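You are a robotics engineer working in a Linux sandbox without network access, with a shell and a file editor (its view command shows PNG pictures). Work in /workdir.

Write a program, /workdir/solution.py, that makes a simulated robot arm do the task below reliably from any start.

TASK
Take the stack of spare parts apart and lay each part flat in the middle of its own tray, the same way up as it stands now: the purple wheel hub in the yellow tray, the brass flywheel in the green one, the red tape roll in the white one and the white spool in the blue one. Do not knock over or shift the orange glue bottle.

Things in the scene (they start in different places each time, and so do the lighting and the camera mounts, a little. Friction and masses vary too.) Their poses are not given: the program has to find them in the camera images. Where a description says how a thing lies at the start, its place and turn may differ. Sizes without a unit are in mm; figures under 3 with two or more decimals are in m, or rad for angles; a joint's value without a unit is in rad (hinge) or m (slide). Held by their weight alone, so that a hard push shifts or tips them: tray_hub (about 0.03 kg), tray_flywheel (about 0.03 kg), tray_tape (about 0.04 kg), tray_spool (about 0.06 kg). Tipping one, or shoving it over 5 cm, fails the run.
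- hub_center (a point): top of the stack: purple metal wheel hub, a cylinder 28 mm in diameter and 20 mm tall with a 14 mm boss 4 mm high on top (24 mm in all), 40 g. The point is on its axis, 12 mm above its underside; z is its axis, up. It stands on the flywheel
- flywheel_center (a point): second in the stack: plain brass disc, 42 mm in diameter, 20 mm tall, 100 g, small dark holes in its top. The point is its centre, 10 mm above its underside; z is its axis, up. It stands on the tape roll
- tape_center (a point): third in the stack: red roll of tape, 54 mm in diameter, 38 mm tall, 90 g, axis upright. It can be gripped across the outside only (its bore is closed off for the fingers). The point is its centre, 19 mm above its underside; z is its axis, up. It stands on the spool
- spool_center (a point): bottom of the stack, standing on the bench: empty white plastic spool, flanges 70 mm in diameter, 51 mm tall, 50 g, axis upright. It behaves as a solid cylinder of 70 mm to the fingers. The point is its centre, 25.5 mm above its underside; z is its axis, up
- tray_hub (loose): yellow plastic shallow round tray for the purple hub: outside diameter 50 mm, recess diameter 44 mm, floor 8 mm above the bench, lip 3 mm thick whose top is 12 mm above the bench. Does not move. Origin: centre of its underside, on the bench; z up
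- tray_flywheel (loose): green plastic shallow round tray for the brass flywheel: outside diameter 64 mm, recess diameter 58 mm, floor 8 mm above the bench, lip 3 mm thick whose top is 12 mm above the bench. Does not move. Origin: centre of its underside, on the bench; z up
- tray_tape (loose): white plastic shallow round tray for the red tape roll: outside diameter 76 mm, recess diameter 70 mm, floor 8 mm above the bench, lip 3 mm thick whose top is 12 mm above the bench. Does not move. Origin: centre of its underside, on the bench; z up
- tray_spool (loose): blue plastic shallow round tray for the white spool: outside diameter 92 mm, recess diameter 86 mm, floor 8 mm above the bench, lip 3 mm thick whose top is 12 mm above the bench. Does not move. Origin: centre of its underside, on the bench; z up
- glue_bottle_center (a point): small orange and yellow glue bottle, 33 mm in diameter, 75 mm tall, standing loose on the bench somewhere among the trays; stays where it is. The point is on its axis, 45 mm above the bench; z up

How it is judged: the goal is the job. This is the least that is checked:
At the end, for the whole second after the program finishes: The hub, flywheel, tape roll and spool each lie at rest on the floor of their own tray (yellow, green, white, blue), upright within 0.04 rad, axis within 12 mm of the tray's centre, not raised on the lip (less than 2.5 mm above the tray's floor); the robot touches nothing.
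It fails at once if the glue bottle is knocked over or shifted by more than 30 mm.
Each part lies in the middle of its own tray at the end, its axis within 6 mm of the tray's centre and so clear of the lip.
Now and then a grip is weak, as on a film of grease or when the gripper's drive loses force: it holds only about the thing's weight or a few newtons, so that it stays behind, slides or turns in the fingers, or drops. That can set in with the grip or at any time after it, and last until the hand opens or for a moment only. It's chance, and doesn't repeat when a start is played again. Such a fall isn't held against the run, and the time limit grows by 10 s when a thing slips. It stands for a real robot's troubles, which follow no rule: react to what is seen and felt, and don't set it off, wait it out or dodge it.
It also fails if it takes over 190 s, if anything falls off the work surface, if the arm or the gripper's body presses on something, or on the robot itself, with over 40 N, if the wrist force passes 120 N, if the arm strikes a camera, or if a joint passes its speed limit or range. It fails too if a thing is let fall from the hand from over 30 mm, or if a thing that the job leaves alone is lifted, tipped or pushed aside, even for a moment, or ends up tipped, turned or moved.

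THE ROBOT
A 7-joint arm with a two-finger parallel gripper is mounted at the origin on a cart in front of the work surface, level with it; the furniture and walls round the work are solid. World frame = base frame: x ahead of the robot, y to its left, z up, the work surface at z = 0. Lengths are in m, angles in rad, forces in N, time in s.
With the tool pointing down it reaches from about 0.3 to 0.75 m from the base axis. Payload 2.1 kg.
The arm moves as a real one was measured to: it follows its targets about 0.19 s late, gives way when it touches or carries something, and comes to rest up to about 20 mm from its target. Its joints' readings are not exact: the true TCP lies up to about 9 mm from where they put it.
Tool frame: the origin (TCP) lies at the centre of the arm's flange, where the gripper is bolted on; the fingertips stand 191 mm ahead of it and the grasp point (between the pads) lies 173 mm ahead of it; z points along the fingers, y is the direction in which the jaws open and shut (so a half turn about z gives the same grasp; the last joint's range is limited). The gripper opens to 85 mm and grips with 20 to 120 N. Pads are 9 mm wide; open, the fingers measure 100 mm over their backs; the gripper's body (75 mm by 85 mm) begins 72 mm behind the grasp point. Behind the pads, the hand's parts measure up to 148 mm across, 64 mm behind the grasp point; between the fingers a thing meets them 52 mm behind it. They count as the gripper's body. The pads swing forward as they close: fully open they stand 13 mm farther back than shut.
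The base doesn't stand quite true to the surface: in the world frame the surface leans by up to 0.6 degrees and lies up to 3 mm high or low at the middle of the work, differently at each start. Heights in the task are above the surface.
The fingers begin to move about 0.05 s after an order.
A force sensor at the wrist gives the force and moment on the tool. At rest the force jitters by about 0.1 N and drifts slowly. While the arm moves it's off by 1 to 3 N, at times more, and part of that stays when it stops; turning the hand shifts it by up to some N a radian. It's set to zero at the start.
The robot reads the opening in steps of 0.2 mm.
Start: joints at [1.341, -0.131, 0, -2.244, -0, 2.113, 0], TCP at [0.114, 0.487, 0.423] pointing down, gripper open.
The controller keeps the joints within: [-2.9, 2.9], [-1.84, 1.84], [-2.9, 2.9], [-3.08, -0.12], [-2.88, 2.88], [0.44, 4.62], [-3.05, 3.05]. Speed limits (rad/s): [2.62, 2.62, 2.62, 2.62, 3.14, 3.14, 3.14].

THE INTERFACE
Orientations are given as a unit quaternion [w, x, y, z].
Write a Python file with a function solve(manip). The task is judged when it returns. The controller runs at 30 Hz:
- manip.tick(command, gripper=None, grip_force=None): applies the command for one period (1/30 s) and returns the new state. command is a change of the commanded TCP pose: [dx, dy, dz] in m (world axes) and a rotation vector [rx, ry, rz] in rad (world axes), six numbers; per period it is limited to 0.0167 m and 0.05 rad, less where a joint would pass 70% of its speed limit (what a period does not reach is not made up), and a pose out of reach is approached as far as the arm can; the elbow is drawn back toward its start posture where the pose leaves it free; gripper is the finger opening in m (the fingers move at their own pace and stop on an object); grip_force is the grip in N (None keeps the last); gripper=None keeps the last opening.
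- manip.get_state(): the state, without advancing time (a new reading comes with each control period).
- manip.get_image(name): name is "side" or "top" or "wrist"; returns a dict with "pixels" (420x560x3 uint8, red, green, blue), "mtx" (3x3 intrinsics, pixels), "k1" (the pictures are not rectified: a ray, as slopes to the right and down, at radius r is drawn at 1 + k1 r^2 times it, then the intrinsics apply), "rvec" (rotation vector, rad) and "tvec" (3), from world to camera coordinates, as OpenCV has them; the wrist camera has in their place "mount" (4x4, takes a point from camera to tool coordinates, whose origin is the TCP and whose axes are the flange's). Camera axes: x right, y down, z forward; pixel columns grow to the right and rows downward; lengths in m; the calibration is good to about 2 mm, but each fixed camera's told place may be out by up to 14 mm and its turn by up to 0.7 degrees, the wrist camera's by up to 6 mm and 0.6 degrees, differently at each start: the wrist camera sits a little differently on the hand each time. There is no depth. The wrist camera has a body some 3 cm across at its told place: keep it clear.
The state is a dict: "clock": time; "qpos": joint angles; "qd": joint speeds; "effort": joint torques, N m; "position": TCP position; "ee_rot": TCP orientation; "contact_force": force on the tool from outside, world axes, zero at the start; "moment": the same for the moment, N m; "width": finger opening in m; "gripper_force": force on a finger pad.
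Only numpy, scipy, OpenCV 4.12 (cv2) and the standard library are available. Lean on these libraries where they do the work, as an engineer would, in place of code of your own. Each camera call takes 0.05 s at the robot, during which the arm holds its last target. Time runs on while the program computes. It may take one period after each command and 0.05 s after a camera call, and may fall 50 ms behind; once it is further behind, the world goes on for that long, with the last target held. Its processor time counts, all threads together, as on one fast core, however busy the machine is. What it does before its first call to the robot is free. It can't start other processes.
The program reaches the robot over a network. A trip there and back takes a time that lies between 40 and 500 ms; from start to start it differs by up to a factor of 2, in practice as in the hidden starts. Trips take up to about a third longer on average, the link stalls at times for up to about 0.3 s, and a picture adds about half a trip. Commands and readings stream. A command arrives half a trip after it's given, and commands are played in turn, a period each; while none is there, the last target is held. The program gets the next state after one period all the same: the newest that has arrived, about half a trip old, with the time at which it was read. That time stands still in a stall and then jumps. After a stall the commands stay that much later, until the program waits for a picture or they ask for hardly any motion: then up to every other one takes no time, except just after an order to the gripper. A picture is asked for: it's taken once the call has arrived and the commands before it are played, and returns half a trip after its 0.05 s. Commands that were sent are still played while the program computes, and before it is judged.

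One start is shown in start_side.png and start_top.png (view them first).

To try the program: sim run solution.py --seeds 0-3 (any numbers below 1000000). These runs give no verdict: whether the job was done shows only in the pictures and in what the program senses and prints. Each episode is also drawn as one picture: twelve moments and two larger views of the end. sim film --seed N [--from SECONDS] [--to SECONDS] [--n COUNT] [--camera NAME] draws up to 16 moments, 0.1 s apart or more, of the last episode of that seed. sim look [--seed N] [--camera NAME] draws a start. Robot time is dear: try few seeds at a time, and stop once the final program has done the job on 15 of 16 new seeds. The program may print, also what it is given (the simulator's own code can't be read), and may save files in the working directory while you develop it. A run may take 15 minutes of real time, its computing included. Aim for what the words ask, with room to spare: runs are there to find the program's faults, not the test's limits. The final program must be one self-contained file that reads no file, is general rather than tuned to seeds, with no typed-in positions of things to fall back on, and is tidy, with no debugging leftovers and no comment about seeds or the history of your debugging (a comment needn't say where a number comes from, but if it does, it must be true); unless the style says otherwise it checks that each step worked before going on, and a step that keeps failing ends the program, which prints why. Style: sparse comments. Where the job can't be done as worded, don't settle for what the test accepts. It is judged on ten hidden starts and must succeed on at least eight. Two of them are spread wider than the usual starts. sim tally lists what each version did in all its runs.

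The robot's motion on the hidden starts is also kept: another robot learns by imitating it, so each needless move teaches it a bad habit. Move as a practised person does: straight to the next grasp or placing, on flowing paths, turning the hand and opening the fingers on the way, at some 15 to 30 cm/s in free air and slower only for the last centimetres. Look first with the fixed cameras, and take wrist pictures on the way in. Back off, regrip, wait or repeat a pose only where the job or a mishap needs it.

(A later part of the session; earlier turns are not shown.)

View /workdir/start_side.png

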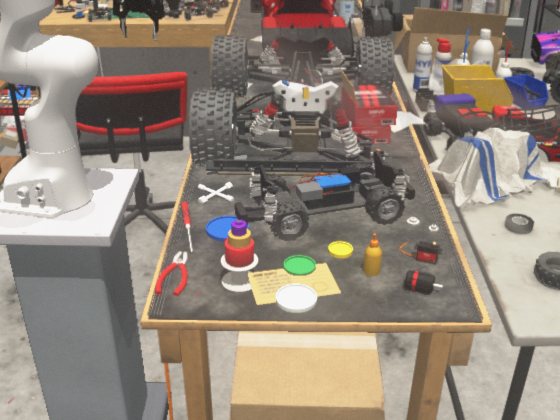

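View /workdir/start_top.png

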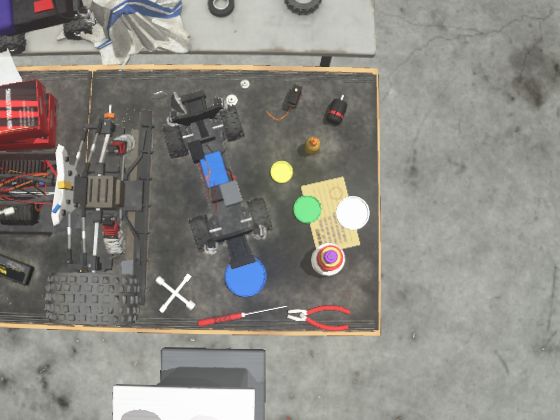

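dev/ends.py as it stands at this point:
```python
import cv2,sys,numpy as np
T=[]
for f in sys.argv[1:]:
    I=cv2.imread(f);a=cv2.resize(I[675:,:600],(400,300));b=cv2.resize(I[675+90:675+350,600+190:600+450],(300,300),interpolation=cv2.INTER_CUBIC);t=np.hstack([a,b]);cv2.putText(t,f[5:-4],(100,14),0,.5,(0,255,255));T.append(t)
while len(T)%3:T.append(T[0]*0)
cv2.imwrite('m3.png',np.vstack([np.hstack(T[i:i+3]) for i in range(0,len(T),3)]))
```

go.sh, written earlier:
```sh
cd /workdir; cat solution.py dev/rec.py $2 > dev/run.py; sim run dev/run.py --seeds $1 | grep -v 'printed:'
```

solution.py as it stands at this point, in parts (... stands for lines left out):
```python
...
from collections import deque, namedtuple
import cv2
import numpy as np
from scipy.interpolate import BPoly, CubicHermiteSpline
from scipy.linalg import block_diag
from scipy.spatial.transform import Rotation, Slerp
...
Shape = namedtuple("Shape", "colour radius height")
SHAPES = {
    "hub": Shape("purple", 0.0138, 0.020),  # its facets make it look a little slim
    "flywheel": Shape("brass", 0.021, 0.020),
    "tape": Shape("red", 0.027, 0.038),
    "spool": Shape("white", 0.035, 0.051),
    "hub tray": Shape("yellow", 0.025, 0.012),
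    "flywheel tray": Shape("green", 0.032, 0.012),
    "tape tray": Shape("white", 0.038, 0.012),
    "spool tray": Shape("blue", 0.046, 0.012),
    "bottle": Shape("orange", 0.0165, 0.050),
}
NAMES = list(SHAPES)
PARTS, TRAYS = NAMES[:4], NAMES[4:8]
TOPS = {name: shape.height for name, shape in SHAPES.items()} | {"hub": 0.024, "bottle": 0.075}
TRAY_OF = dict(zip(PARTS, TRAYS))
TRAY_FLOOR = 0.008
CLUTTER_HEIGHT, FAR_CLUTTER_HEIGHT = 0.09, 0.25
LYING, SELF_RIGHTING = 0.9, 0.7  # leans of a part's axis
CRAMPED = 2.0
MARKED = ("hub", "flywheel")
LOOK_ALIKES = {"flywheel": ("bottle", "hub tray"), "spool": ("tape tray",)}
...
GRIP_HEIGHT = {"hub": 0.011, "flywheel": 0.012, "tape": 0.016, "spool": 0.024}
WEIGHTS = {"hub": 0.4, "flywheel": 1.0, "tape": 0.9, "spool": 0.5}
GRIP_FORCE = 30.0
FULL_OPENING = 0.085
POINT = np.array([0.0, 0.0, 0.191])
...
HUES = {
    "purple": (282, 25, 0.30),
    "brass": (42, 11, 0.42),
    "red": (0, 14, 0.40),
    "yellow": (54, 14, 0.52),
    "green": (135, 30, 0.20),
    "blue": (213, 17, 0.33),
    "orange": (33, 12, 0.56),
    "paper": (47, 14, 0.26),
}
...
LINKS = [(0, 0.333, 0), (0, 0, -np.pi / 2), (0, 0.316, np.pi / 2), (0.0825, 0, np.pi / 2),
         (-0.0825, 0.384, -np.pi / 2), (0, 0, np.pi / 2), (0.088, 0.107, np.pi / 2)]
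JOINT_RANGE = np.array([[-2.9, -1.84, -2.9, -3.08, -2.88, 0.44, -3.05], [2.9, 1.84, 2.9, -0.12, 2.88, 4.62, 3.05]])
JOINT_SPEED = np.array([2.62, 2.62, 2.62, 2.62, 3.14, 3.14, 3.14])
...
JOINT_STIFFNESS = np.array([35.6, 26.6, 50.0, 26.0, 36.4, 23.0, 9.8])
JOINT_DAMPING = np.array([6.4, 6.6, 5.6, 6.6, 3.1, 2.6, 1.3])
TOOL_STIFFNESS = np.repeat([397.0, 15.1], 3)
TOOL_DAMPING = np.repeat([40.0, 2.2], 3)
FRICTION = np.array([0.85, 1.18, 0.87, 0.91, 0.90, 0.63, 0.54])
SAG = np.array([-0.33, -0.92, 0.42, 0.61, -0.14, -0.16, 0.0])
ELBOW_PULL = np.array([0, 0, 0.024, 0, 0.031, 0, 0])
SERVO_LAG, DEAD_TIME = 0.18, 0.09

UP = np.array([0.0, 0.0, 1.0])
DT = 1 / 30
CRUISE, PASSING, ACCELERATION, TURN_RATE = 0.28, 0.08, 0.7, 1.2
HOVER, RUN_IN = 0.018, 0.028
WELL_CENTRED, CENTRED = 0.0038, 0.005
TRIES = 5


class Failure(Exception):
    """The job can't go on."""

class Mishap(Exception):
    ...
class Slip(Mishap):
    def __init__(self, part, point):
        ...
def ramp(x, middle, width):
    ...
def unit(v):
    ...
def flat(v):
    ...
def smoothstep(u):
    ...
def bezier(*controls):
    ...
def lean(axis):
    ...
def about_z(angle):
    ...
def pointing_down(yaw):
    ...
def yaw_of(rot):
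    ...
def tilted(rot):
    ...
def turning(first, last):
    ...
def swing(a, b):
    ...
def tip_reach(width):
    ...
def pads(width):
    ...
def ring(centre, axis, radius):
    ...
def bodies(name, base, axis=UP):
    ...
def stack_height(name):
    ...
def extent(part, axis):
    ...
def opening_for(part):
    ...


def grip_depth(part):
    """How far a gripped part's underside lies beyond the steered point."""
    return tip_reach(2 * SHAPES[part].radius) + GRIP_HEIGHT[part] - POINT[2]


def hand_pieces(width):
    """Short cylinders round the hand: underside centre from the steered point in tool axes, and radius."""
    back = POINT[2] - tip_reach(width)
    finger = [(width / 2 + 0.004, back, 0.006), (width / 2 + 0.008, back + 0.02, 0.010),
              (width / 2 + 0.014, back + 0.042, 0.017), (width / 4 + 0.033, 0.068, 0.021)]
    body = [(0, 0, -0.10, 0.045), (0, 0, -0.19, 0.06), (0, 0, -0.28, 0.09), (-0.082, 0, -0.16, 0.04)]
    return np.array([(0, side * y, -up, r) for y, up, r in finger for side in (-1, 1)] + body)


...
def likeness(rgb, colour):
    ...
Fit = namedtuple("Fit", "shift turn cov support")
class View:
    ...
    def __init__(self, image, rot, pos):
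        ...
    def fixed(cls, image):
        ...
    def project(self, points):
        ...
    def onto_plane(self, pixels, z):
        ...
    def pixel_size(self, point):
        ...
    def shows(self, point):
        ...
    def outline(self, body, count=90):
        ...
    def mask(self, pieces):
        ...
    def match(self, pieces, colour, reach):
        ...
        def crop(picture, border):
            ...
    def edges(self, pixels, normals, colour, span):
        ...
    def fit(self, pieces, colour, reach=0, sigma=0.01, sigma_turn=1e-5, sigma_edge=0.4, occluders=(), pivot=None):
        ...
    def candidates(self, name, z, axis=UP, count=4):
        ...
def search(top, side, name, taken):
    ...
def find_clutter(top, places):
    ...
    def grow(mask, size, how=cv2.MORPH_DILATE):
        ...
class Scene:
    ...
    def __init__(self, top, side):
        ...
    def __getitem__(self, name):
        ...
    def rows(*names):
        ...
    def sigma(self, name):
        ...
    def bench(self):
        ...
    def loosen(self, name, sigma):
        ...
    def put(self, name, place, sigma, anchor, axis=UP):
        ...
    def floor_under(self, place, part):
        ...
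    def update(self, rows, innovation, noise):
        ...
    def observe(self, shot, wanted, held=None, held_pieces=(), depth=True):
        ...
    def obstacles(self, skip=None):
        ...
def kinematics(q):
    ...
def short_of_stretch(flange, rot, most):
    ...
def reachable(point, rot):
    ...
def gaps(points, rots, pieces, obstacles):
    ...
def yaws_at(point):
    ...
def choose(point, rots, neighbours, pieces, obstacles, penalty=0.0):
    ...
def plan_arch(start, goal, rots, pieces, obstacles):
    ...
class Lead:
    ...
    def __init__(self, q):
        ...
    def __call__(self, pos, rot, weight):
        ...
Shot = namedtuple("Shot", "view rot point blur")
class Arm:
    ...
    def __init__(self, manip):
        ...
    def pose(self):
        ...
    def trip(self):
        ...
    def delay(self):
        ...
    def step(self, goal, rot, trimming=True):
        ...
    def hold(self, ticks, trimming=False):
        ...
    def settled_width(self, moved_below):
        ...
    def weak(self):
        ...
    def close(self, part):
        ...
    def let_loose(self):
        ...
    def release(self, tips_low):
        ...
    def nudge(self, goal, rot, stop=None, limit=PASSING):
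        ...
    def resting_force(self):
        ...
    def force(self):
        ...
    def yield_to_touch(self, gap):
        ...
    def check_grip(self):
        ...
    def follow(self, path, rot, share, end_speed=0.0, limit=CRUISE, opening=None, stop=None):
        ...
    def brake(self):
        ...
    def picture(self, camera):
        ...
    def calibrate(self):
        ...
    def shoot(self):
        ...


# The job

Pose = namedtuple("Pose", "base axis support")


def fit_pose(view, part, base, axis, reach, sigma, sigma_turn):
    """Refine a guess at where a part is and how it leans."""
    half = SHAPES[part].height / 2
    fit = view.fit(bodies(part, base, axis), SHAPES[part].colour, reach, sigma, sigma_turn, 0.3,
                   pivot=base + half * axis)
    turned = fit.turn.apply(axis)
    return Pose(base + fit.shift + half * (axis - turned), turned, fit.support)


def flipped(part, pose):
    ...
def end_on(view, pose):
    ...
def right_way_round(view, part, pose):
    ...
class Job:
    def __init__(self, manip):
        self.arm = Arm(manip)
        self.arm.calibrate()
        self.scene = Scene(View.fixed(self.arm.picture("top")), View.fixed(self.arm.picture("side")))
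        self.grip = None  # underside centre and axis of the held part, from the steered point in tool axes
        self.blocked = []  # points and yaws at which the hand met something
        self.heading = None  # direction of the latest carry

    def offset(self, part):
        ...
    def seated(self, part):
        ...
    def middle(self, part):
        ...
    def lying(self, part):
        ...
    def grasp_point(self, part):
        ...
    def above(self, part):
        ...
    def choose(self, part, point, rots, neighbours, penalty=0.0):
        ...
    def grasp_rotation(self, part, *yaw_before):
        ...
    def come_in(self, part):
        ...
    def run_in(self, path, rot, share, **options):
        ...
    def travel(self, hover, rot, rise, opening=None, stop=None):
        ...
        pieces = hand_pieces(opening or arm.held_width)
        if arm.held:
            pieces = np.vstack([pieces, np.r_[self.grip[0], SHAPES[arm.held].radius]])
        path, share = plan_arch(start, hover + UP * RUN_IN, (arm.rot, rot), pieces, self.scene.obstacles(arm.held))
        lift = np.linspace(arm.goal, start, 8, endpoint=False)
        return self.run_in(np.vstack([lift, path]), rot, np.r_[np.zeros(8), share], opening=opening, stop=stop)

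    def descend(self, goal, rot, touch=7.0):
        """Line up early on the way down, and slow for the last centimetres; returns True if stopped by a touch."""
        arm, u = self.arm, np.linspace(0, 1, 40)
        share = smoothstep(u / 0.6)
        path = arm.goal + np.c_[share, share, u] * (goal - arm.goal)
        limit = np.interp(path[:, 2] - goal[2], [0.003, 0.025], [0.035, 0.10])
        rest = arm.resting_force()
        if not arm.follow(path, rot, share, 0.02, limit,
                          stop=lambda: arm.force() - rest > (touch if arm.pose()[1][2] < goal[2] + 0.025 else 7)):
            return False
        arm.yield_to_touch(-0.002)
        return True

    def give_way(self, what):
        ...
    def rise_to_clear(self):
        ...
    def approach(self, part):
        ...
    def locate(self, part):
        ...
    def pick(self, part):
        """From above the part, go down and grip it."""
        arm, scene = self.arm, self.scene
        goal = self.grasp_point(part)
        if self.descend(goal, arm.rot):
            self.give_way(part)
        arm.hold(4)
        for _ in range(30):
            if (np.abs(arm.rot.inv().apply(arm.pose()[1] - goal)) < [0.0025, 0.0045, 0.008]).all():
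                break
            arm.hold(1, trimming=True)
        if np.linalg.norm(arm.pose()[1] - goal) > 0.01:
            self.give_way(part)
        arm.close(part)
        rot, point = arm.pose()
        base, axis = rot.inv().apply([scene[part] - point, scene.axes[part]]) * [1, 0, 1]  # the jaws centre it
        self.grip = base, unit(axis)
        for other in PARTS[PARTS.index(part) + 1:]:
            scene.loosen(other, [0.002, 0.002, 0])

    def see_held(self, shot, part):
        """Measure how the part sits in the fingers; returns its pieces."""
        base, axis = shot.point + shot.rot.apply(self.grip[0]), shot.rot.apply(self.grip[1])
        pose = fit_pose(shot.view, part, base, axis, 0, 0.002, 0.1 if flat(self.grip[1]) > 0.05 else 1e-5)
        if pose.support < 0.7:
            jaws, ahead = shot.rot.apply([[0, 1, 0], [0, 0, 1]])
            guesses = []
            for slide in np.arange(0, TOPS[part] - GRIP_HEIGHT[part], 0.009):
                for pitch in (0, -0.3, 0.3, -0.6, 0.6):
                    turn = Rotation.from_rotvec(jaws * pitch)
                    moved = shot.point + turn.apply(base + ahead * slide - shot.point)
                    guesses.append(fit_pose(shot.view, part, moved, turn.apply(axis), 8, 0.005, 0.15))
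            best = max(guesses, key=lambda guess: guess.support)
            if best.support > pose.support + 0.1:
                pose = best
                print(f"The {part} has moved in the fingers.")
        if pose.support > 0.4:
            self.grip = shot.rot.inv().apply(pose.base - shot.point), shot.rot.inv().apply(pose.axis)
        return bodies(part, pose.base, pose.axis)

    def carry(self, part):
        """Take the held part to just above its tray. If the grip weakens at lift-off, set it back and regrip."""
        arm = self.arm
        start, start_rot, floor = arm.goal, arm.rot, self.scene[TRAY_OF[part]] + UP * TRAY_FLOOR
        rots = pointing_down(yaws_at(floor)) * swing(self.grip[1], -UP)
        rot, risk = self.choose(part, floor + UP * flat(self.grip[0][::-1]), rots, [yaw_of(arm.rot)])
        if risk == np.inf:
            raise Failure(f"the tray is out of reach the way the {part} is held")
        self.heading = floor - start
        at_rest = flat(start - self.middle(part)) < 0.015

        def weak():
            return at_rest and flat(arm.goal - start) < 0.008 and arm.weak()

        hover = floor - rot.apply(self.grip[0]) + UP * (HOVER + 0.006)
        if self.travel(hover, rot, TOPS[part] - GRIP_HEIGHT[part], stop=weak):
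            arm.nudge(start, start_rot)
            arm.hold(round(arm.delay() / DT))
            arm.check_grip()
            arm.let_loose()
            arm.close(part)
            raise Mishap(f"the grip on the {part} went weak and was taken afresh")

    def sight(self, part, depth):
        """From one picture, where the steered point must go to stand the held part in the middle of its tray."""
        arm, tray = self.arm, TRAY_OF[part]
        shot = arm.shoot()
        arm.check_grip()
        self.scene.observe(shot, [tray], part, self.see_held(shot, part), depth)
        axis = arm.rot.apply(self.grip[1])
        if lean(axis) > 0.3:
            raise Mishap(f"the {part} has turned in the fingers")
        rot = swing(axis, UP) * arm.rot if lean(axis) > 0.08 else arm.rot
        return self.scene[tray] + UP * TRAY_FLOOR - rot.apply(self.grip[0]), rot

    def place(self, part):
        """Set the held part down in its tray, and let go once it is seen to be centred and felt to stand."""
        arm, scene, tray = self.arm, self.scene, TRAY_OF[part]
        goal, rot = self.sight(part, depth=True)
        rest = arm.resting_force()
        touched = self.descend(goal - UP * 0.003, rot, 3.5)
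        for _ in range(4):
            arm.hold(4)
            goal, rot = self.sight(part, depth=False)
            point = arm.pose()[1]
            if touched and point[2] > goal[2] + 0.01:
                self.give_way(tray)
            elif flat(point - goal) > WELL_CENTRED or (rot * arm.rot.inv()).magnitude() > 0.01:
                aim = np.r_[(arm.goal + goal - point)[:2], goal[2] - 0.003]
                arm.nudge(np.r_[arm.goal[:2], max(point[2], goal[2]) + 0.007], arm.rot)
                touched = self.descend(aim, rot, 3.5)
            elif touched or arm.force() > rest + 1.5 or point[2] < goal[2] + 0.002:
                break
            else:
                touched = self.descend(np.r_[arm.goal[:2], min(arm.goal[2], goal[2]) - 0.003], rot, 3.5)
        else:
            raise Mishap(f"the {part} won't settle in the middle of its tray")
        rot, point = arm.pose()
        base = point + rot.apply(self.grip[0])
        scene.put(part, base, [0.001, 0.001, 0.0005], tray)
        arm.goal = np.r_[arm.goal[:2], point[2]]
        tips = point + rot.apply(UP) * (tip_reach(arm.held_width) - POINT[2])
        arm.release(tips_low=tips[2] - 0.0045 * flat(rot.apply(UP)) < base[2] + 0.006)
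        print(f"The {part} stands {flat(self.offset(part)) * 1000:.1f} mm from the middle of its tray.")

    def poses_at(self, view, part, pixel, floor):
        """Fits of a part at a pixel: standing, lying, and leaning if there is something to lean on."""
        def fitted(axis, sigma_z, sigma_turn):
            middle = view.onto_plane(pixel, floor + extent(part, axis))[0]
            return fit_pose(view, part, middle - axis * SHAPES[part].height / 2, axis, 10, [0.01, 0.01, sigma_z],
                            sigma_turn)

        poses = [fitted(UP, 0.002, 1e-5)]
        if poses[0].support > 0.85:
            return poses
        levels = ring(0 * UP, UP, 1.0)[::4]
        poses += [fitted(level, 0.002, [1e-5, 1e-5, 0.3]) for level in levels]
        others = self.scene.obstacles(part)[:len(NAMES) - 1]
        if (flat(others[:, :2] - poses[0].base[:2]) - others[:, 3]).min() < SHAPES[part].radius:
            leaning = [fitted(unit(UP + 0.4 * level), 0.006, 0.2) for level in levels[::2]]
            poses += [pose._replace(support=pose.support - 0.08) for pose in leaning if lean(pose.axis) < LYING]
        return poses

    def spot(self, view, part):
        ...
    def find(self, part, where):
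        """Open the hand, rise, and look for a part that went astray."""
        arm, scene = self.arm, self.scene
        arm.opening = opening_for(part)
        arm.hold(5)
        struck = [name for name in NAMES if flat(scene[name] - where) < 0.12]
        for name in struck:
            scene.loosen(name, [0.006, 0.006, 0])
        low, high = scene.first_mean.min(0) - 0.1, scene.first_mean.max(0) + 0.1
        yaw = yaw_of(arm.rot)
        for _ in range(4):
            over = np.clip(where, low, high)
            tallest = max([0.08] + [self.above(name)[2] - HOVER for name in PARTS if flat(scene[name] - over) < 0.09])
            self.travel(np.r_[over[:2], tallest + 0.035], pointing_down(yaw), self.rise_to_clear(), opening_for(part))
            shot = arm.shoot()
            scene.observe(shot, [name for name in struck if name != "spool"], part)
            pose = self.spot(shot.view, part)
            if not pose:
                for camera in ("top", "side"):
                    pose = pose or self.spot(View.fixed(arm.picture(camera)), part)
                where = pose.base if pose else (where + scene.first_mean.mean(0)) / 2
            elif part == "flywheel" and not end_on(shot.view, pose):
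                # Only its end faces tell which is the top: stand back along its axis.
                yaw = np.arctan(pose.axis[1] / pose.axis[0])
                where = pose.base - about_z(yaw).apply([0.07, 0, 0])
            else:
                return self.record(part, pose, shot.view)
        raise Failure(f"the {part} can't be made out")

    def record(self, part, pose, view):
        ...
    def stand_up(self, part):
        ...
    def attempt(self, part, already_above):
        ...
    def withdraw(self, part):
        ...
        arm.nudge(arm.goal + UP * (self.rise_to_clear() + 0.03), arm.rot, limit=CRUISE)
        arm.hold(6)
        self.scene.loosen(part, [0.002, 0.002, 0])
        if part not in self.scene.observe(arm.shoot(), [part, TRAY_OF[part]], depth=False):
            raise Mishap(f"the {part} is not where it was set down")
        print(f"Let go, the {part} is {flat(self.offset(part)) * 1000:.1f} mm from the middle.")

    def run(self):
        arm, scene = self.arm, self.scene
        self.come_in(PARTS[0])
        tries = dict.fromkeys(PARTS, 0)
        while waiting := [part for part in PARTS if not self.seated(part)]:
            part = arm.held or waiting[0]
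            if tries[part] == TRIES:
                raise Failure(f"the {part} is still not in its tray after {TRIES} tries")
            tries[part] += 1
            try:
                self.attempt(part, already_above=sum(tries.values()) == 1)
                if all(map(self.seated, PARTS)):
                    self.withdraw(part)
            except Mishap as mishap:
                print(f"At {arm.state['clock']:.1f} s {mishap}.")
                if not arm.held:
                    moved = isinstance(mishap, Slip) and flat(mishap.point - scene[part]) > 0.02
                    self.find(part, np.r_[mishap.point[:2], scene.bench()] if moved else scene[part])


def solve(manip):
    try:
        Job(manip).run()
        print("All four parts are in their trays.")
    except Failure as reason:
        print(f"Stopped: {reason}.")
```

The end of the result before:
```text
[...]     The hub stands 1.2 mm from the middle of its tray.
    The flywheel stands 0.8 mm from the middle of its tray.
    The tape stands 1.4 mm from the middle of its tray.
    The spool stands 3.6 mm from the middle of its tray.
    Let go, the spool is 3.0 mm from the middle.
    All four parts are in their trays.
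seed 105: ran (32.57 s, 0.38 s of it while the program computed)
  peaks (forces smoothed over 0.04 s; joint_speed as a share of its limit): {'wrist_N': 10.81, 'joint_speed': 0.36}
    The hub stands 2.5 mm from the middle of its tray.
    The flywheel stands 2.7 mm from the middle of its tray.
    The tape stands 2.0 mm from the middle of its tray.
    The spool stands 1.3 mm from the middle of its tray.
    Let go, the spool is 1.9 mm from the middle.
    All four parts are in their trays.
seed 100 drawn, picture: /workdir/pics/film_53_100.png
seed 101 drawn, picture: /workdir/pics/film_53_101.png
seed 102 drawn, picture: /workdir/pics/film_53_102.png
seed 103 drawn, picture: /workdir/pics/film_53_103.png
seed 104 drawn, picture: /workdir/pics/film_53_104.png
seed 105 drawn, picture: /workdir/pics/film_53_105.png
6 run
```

```bash
cd /workdir; python3 dev/ends.py pics/film_53_*; sim film --seed 101 --from 26 --to 33 --n 12 --camera wrist
```

View /workdir/m3.png

```text
picture: /workdir/pics/part_0_101.png
```

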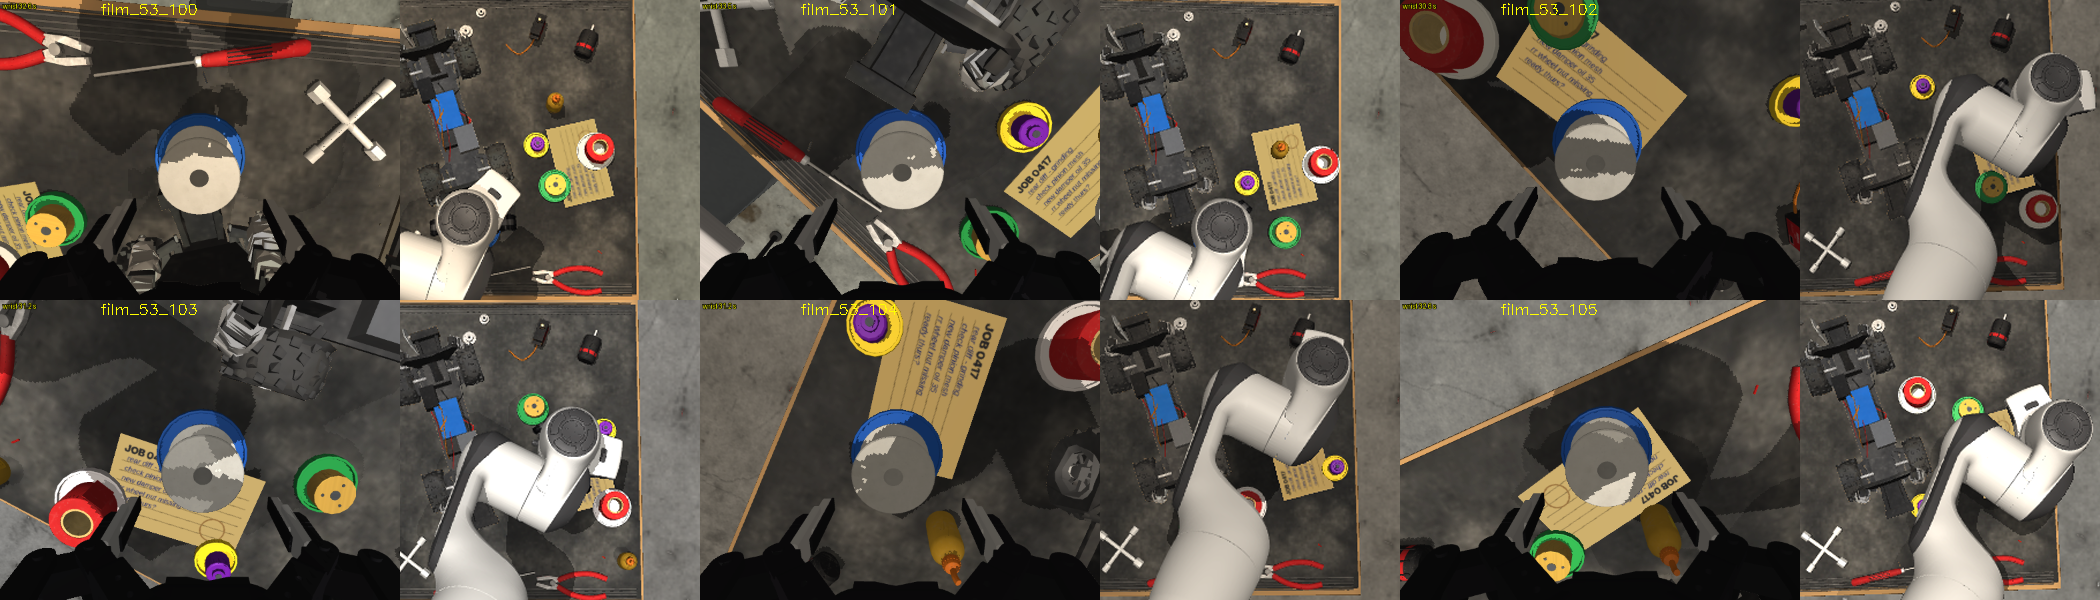

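View /workdir/pics/part_0_101.png

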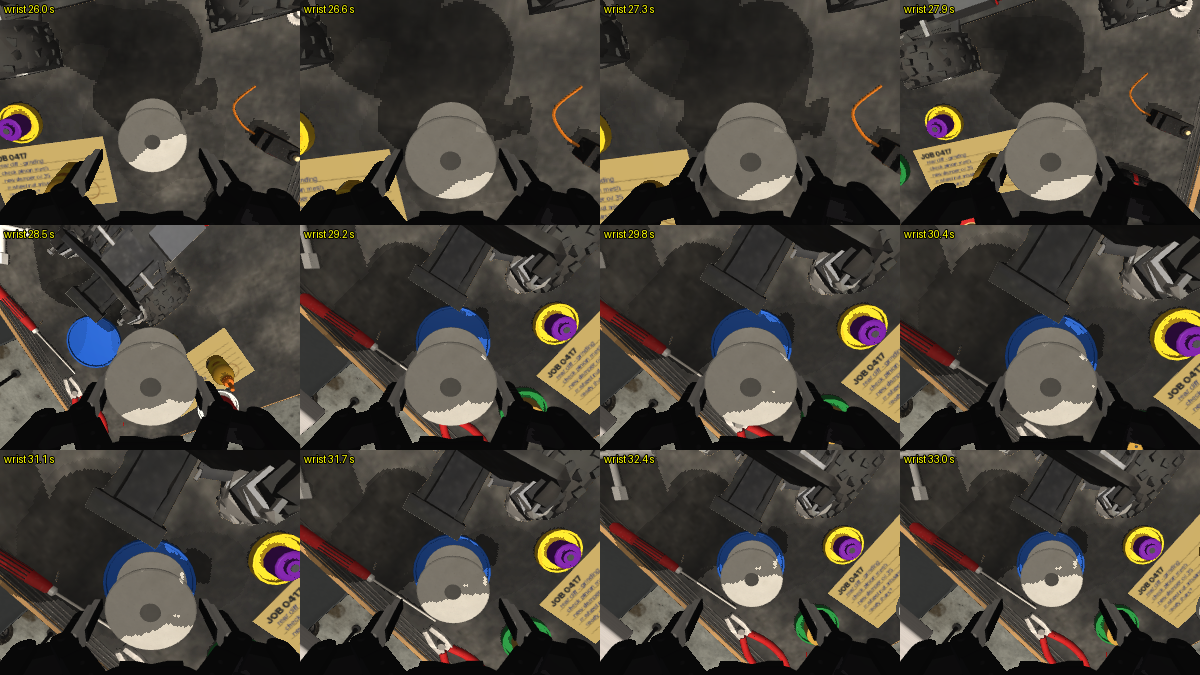

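```bash
cd /workdir; cat > dev/t_held.py <<'E'
import pickle,sys,numpy as np,glob
sys.path.insert(0,'.')
from solution import *
np.set_printoptions(precision=1,suppress=True,linewidth=170)
for fn in sorted(glob.glob('data/r_*')):
    L=pickle.load(open(fn,'rb'));seen=set()
    for j,rv,tv,pieces,col,ar,kw,f in L['fits']:
        n,im,a,b,_=L['pics'][j]
        part={'purple':'hub','brass':'flywheel','red':'tape','white':'spool'}.get(col)
        if n!='wrist' or not part or j in seen or 'pivot' not in kw or ar[0]!=0 or ar[1]!=.002 or b['gripper_force']<10: continue
        if len(pieces)!=len(bodies(part,UP)): continue
        seen.add(j);r=Rotation.from_rotvec(rv).inv();v=View(im,r,-r.apply(tv))
        base=pieces[0][:48].mean(0);axis=unit(pieces[0][48:].mean(0)-base)
        if axis[2]<.99: continue
        R=Rotation.from_quat(b['ee_rot'],scalar_first=True);jaws,ahead=R.apply([[0,1,0],[0,0,1]]);pt=base+axis*grip_depth(part)
        for gain in (1,.6):
            v=View(im,r,-r.apply(tv));v.rgb=v.rgb*gain
            p=fit_pose(v,part,base,axis,0,.002,1e-5)
            if p.support>=.7: continue
            G=[]
            for slide in np.arange(0,TOPS[part]-GRIP_HEIGHT[part],.009):
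                for pitch in (0,-.3,.3,-.6,.6):
                    t=Rotation.from_rotvec(jaws*pitch);G.append(fit_pose(v,part,pt+t.apply(base+ahead*slide-pt),t.apply(axis),8,.005,.15))
            g=max(G,key=lambda g:g.support)
            print(fn[7:-4],j,part,gain,'%.2f -> %.2f'%(p.support,g.support),(g.base-p.base)*1e3,'lean %.2f'%lean(g.axis),'TAKEN' if g.support>p.support+.1 else '')
E
python3 dev/t_held.py
```

```text
2111967 22 tape 1 0.67 -> 0.73 [-0.1 -0.3  2.2] lean 0.09 
2111967 22 tape 0.6 0.64 -> 0.72 [ 0.1 -0.3  1.8] lean 0.08 
2167546 15 spool 0.6 0.69 -> 0.78 [ 0.3 -0.4  0.3] lean 0.02 
2167546 16 spool 0.6 0.69 -> 0.83 [ 0.2 -0.4  0.2] lean 0.01 TAKEN
```

```bash
cd /workdir; sim run solution.py --seeds 106-110 | grep -v printed:
```

```text
seed 106: ran (21.15 s, 0.39 s of it while the program computed)
  peaks (forces smoothed over 0.04 s; joint_speed as a share of its limit): {'wrist_N': 6.33, 'joint_speed': 0.46}
    At 8.2 s the hub slipped in the fingers.
    The hub has moved in the fingers.
    The hub has moved in the fingers.
    The hub has moved in the fingers.
    At 12.1 s the hub has turned in the fingers.
    The hub has moved in the fingers.
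    At 13.8 s the hub has turned in the fingers.
    The hub has moved in the fingers.
    At 16.8 s the hub has turned in the fingers.
    The hub has moved in the fingers.
    At 19.7 s the hub has turned in the fingers.
    Stopped: the hub is still not in its tray after 5 tries.
seed 107: ran (32.92 s, 0.39 s of it while the program computed)
  peaks (forces smoothed over 0.04 s; joint_speed as a share of its limit): {'wrist_N': 10.06, 'joint_speed': 0.42}
    The hub stands 1.4 mm from the middle of its tray.
    The flywheel stands 0.9 mm from the middle of its tray.
    The tape stands 2.6 mm from the middle of its tray.
    At 26.9 s the grip on the spool went weak and was taken afresh.
    The spool stands 0.4 mm from the middle of its tray.
    Let go, the spool is 0.8 mm from the middle.
    All four parts are in their trays.
seed 108: ran (29.06 s, 0.32 s of it while the program computed)
  peaks (forces smoothed over 0.04 s; joint_speed as a share of its limit): {'wrist_N': 10.94, 'joint_speed': 0.36}
    The hub stands 1.1 mm from the middle of its tray.
    The flywheel stands 1.8 mm from the middle of its tray.
    The tape stands 2.7 mm from the middle of its tray.
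    The spool stands 1.8 mm from the middle of its tray.
    Let go, the spool is 1.5 mm from the middle.
    All four parts are in their trays.
seed 109: ran (30.92 s, 0.43 s of it while the program computed)
  peaks (forces smoothed over 0.04 s; joint_speed as a share of its limit): {'wrist_N': 12.25, 'joint_speed': 0.29}
    The hub stands 3.2 mm from the middle of its tray.
    The flywheel stands 0.8 mm from the middle of its tray.
    The tape stands 1.4 mm from the middle of its tray.
    The spool stands 2.5 mm from the middle of its tray.
    Let go, the spool is 2.1 mm from the middle.
    All four parts are in their trays.
seed 110: ran (31.99 s, 0.14 s of it while the program computed)
  peaks (forces smoothed over 0.04 s; joint_speed as a share of its limit): {'wrist_N': 11.94, 'joint_speed': 0.41}
    The hub stands 0.5 mm from the middle of its tray.
    The flywheel stands 1.5 mm from the middle of its tray.
    The tape stands 1.8 mm from the middle of its tray.
    At 25.3 s the grip on the spool went weak and was taken afresh.
    At 26.8 s the grip on the spool went weak and was taken afresh.
    The spool stands 1.0 mm from the middle of its tray.
    Let go, the spool is 0.8 mm from the middle.
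    All four parts are in their trays.
seed 106 drawn, picture: /workdir/pics/film_58_106.png
seed 107 drawn, picture: /workdir/pics/film_58_107.png
seed 108 drawn, picture: /workdir/pics/film_58_108.png
seed 109 drawn, picture: /workdir/pics/film_58_109.png
seed 110 drawn, picture: /workdir/pics/film_58_110.png
5 run
```

```bash
cd /workdir; sim film --seed 106 --from 6.6 --to 12.6 --n 16 --camera wrist
```

View /workdir/pics/film_58_106.png

```text
picture: /workdir/pics/part_1_106.png
```

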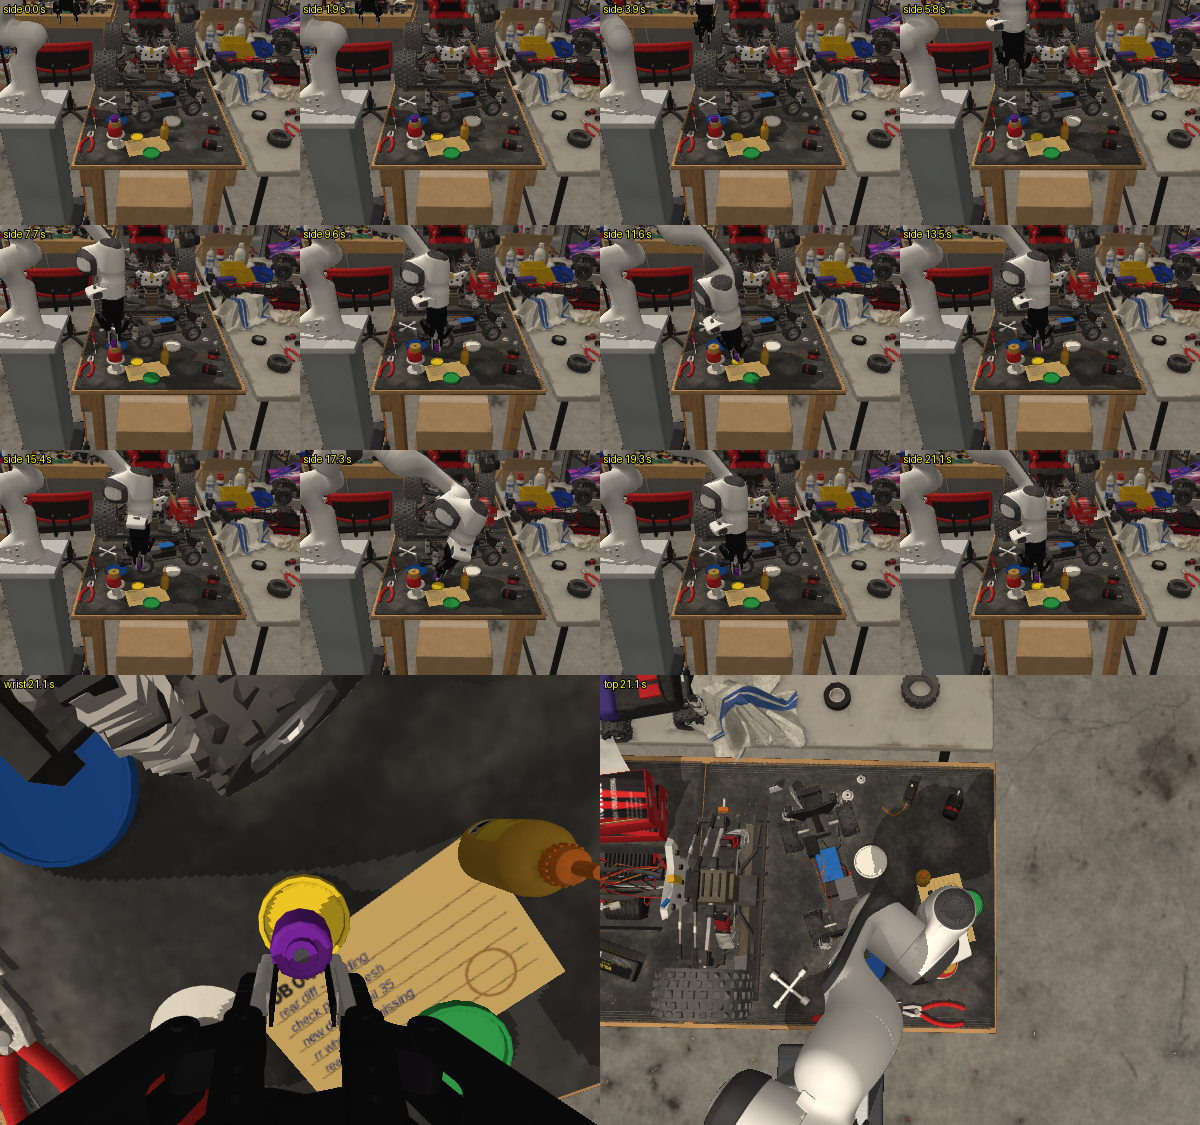

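View /workdir/pics/part_1_106.png

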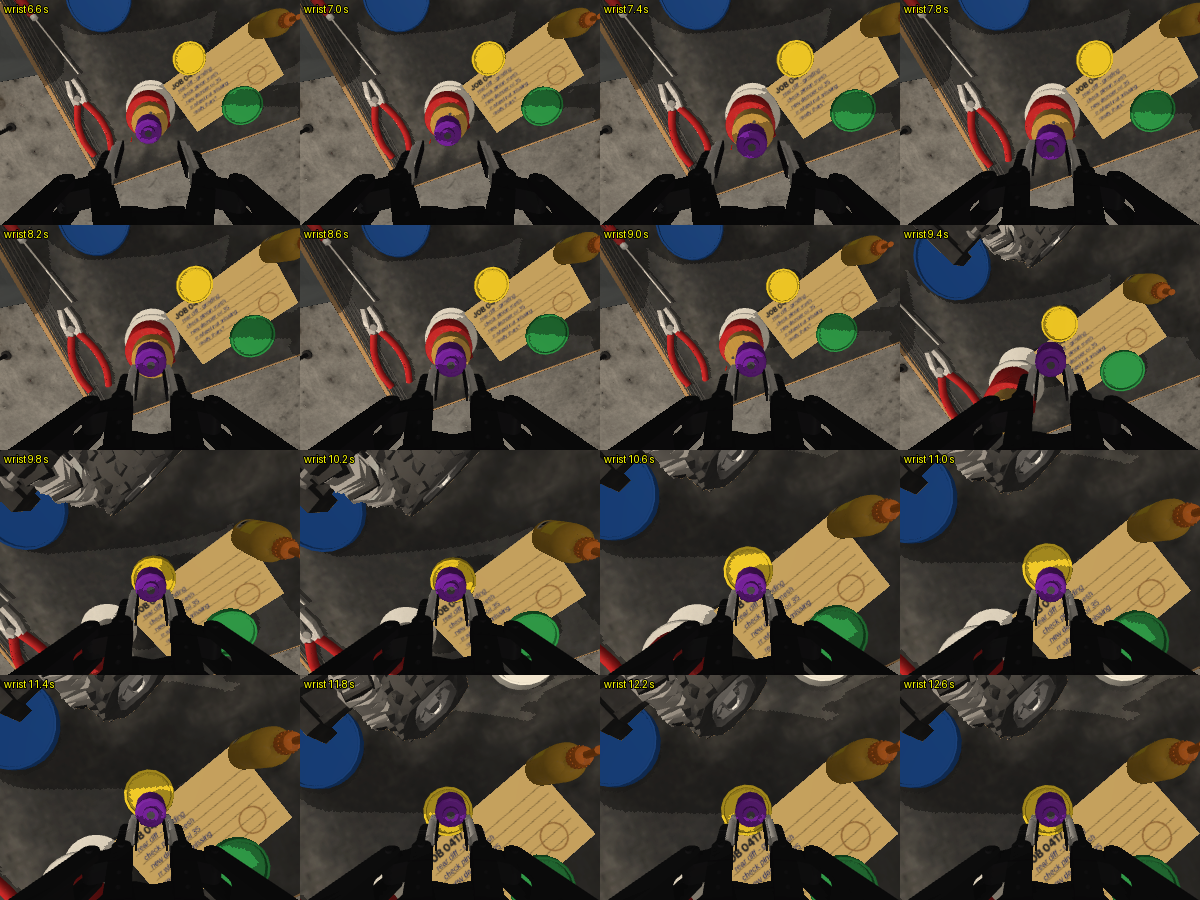

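```bash
cd /workdir && cp solution.py dev/v3.py && python3 - <<'E'
s=open('solution.py').read()
def rep(a,b):
    global s
    assert s.count(a)==1,(s.count(a),a)
    s=s.replace(a,b)
def cut(a,b,new):
    global s
    i=s.index(a);j=s.index(b,i);s=s[:i]+new+s[j:]
rep('''def hand_pieces(width):''','''def slide_room(part):
    """How far a gripped part can slide before it leaves the fingers."""
    return TOPS[part] - GRIP_HEIGHT[part]


def hand_pieces(width):''')
rep('''        self.blocked = []''','''        self.shifted = False  # whether it has moved in the fingers since
        self.blocked = []''')
rep('''        self.grip = base, unit(axis)
''','''        self.grip, self.shifted = (base, unit(axis)), False
''')
cut('    def see_held(','    def poses_at(','''    def see_held(self, shot, part):
        """Measure where the part sits in the fingers; returns its pieces."""
        base, axis = shot.point + shot.rot.apply(self.grip[0]), shot.rot.apply(self.grip[1])
        pose = fit_pose(shot.view, part, base, axis, 0, 0.002)
        if pose.support < 0.7:
            slides = np.arange(0, slide_room(part), 0.006)[:, None] * shot.rot.apply(UP)
            best = max((fit_pose(shot.view, part, base + slide, axis, 8, 0.005) for slide in slides),
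                       key=lambda guess: guess.support)
            pose = best if best.support > pose.support + 0.1 else pose
        if not self.shifted and (pose.support < 0.45 or np.linalg.norm(pose.base - base) > 0.006):
            self.shifted = True
            print(f"The {part} seems to have moved in the fingers.")
        if pose.support > 0.3:
            self.grip = shot.rot.inv().apply(pose.base - shot.point), self.grip[1]
        return bodies(part, pose.base, axis)

    def sight(self, part, tray, depth=True):
        """From one picture, where the steered point must go to bring the held part to the middle of a tray's floor."""
        arm = self.arm
        shot = arm.shoot()
        arm.check_grip()
        self.scene.observe(shot, [tray], part, self.see_held(shot, part), depth)
        rim_below_base = SHAPES[part].radius * flat(arm.rot.apply(self.grip[1]))
        return self.scene[tray] + UP * (TRAY_FLOOR + rim_below_base) - arm.rot.apply(self.grip[0])

    def carry(self, part):
        """Take the held part to just above its tray. If the grip weakens at lift-off, set it back and regrip."""
        arm = self.arm
        start, start_rot, floor = arm.goal, arm.rot, self.scene[TRAY_OF[part]] + UP * TRAY_FLOOR
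        rot, _ = self.choose(part, floor + UP * self.grip[0][2], pointing_down(yaws_at(floor)), [yaw_of(arm.rot)])
        self.heading = floor - start
        at_rest = np.linalg.norm(start - self.grasp_point(part)) < 0.015

        def weak():
            return at_rest and flat(arm.goal - start) < 0.008 and arm.weak()

        hover = floor - rot.apply(self.grip[0]) + UP * (HOVER + 0.006)
        if self.travel(hover, rot, slide_room(part), stop=weak):
            arm.nudge(start, start_rot)
            arm.hold(round(arm.delay() / DT))
            arm.check_grip()
            arm.let_loose()
            arm.close(part)
            raise Mishap(f"the grip on the {part} went weak and was taken afresh")

    def set_back(self, part):
        """Return a part that slid at lift-off to where it stood."""
        arm, goal = self.arm, self.grasp_point(part)
        arm.nudge(np.r_[goal[:2], max(arm.goal[2], goal[2] + 0.002)], arm.rot)
        self.descend(goal, 3.5)
        arm.hold(round(arm.delay() / DT))
        arm.let_loose()

    def place(self, part):
        """Set the held part down in its tray, and let go once it is seen to be centred and felt to stand."""
        arm, scene, tray = self.arm, self.scene, TRAY_OF[part]
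        goal = self.sight(part, tray)
        rest = arm.resting_force()
        touched = self.descend(goal - UP * 0.003, 3.5)
        for _ in range(4):
            arm.hold(4)
            goal = self.sight(part, tray, depth=False)
            point = arm.pose()[1]
            if touched and point[2] > goal[2] + 0.01 + self.shifted * slide_room(part):
                self.give_way(tray)
            elif flat(point - goal) > (ROUGHLY_CENTRED if self.shifted else WELL_CENTRED):
                aim = np.r_[(arm.goal + goal - point)[:2], goal[2] - 0.003]
                arm.nudge(np.r_[arm.goal[:2], max(point[2], goal[2]) + 0.007], arm.rot)
                touched = self.descend(aim, 3.5)
            elif touched or arm.force() > rest + 1.5 or point[2] < goal[2] + 0.002:
                break
            else:
                touched = self.descend(np.r_[arm.goal[:2], min(arm.goal[2], goal[2]) - 0.003], 3.5)
        else:
            raise Mishap(f"the {part} won't settle in the middle of its tray")
        rot, point = arm.pose()
        base = point + rot.apply(self.grip[0])
        scene.put(part, base, [0.001, 0.001, 0.0005], tray)
        arm.goal = np.r_[arm.goal[:2], point[2]]
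        arm.release(tips_low=point[2] - tip_reach(arm.held_width) + POINT[2] < base[2] + 0.006)
        if self.shifted or flat(self.grip[1]) > 0.08:
            self.find(part, base)
        print(f"The {part} stands {flat(self.offset(part)) * 1000:.1f} mm from the middle of its tray.")

''')
rep('WELL_CENTRED, CENTRED = 0.0038, 0.005','WELL_CENTRED, CENTRED, ROUGHLY_CENTRED = 0.0038, 0.005, 0.0065')
rep('def fit_pose(view, part, base, axis, reach, sigma, sigma_turn):','def fit_pose(view, part, base, axis, reach, sigma, sigma_turn=1e-5):')
rep('def descend(self, goal, rot, touch=7.0):','def descend(self, goal, touch=7.0):')
rep('if not arm.follow(path, rot, share, 0.02, limit,','if not arm.follow(path, arm.rot, share, 0.02, limit,')
rep('if self.descend(goal, arm.rot):','if self.descend(goal):')
rep('''        shot = arm.shoot()
        scene.observe(shot, [tray], part, self.see_held(shot, part))
        self.descend(scene[tray] + UP * (height - 0.003) - rot.apply(self.grip[0]), rot, 3.5)
''','''        self.descend(self.sight(part, tray) - UP * 0.003, 3.5)
''')
cut('    def run(self):','def solve(','''    def recover(self, part, mishap):
        """A part that is still firmly held needs only another try; any other is let go and looked for."""
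        where = self.scene[part]
        if isinstance(mishap, Slip):
            self.shifted = True
            if flat(mishap.point - where) > 0.02:
                where = np.r_[mishap.point[:2], self.scene.bench()]
            elif self.arm.held:
                self.set_back(part)
        if not self.arm.held:
            self.find(part, where)

    def run(self):
        self.come_in(PARTS[0])
        tries, mishap = dict.fromkeys(PARTS, 0), None
        while waiting := [part for part in PARTS if not self.seated(part)]:
            part = self.arm.held or waiting[0]
            if tries[part] == TRIES:
                raise Failure(f"the {part} is still not in its tray after {TRIES} tries")
            tries[part] += 1
            try:
                self.attempt(part, already_above=sum(tries.values()) == 1)
                if all(map(self.seated, PARTS)):
                    self.withdraw(part)
            except Mishap as mishap:
                print(f"At {self.arm.state['clock']:.1f} s {mishap}.")
                self.recover(part, mishap)


'''.replace('tries, mishap = dict.fromkeys(PARTS, 0), None','tries = dict.fromkeys(PARTS, 0)'))
rep('''        arm, goal = self.arm, self.grasp_point(part)
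        arm.nudge(np.r_[goal[:2], max''','''        arm, goal = self.arm, self.grasp_point(part)
        arm.held_width = 0.0  # it is about to be let go: a further slip changes nothing
        arm.nudge(np.r_[goal[:2], max''')
rep('"""A part that is still firmly held needs only another try; any other is let go and looked for."""','"""Set back a part that slid at lift-off, and look for one that is not in the hand."""')
rep('TRIES = 5','TRIES = 6')
open('solution.py','w').write(s)
E
grep -n "descend(\|TOPS\[part\] - GRIP" solution.py
cat > dev/d3.py <<'E'

# ---- parts held by their top edge
_done=set(); _op=Job.pick; _og=Job.grasp_point; _oc=Job.carry; _high=set()
HIGH={"hub":.0075,"flywheel":.006,"tape":.017,"spool":.02}
def _pick(self, part):
    if part in _done: return _op(self, part)
    _done.add(part); _high.add(part)
    Job.grasp_point=lambda s,p:_og(s,p)+UP*HIGH[part]
    try: _op(self, part)
    finally: Job.grasp_point=_og
    self.grip=(self.grip[0]-UP*HIGH[part],self.grip[1]); print('  [high]',part,round(self.arm.held_width*1e3,1))
    if "_mode" not in globals(): globals()['_mode']=int(self.scene.first_mean[0,0]>.45)
Job.pick=_pick
def _carry(self, part):
    if part in _high:
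        _high.discard(part)
        if PARTS.index(part)%2==MODE:
            self.arm.nudge(self.arm.goal+[.006,.006,.02],self.arm.rot); self.arm.hold(6); raise Slip(part,self.arm.pose()[1])
    return _oc(self, part)
Job.carry=_carry
E
(cat dev/d3.py; echo MODE=1) > dev/d3a.py; (cat dev/d3.py; echo MODE=0) > dev/d3b.py; bash dev/go.sh 106 dev/d3a.py;  bash dev/go.sh 44 dev/d3b.py
```

```text
194:    return TOPS[part] - GRIP_HEIGHT[part]
939:    def descend(self, goal, touch=7.0):
978:        if self.descend(goal):
1044:        self.descend(goal, 3.5)
1053:        touched = self.descend(goal - UP * 0.003, 3.5)
1063:                touched = self.descend(aim, 3.5)
1067:                touched = self.descend(np.r_[arm.goal[:2], min(arm.goal[2], goal[2]) - 0.003], 3.5)
1168:        self.descend(self.sight(part, tray) - UP * 0.003, 3.5)
seed 106: ran (49.4 s, 0.98 s of it while the program computed)
  peaks (forces smoothed over 0.04 s; joint_speed as a share of its limit): {'wrist_N': 21.78, 'joint_speed': 0.44}
      [high] hub 25.1
    The hub stands 0.8 mm from the middle of its tray.
      [high] flywheel 38.5
    At 16.4 s the flywheel slipped in the fingers.
    The flywheel stands 2.5 mm from the middle of its tray.
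      [high] tape 51.8
    The tape seems to have moved in the fingers.
    The tape stands 2.9 mm from the middle of its tray.
      [high] spool 68.0
    At 37.6 s the spool slipped in the fingers.
    The spool stands 0.4 mm from the middle of its tray.
    Let go, the spool is 0.8 mm from the middle.
    All four parts are in their trays.
    log 2156444
seed 106 drawn, picture: /workdir/pics/film_59_106.png
1 run
seed 44: ran (43.31 s, 0.94 s of it while the program computed)
  peaks (forces smoothed over 0.04 s; joint_speed as a share of its limit): {'wrist_N': 18.2, 'joint_speed': 0.38}
      [high] hub 25.2
    At 7.1 s the hub slipped in the fingers.
    At 13.6 s the grip on the hub went weak and was taken afresh.
    The hub stands 2.3 mm from the middle of its tray.
      [high] flywheel 38.5
    The flywheel stands 1.4 mm from the middle of its tray.
      [high] tape 51.9
    At 26.2 s the tape slipped in the fingers.
    The tape stands 2.5 mm from the middle of its tray.
      [high] spool 68.0
    The spool seems to have moved in the fingers.
    The spool stands 1.5 mm from the middle of its tray.
    Let go, the spool is 1.5 mm from the middle.
    All four parts are in their trays.
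    log 2090895
seed 44 drawn, picture: /workdir/pics/film_60_44.png
1 run
```

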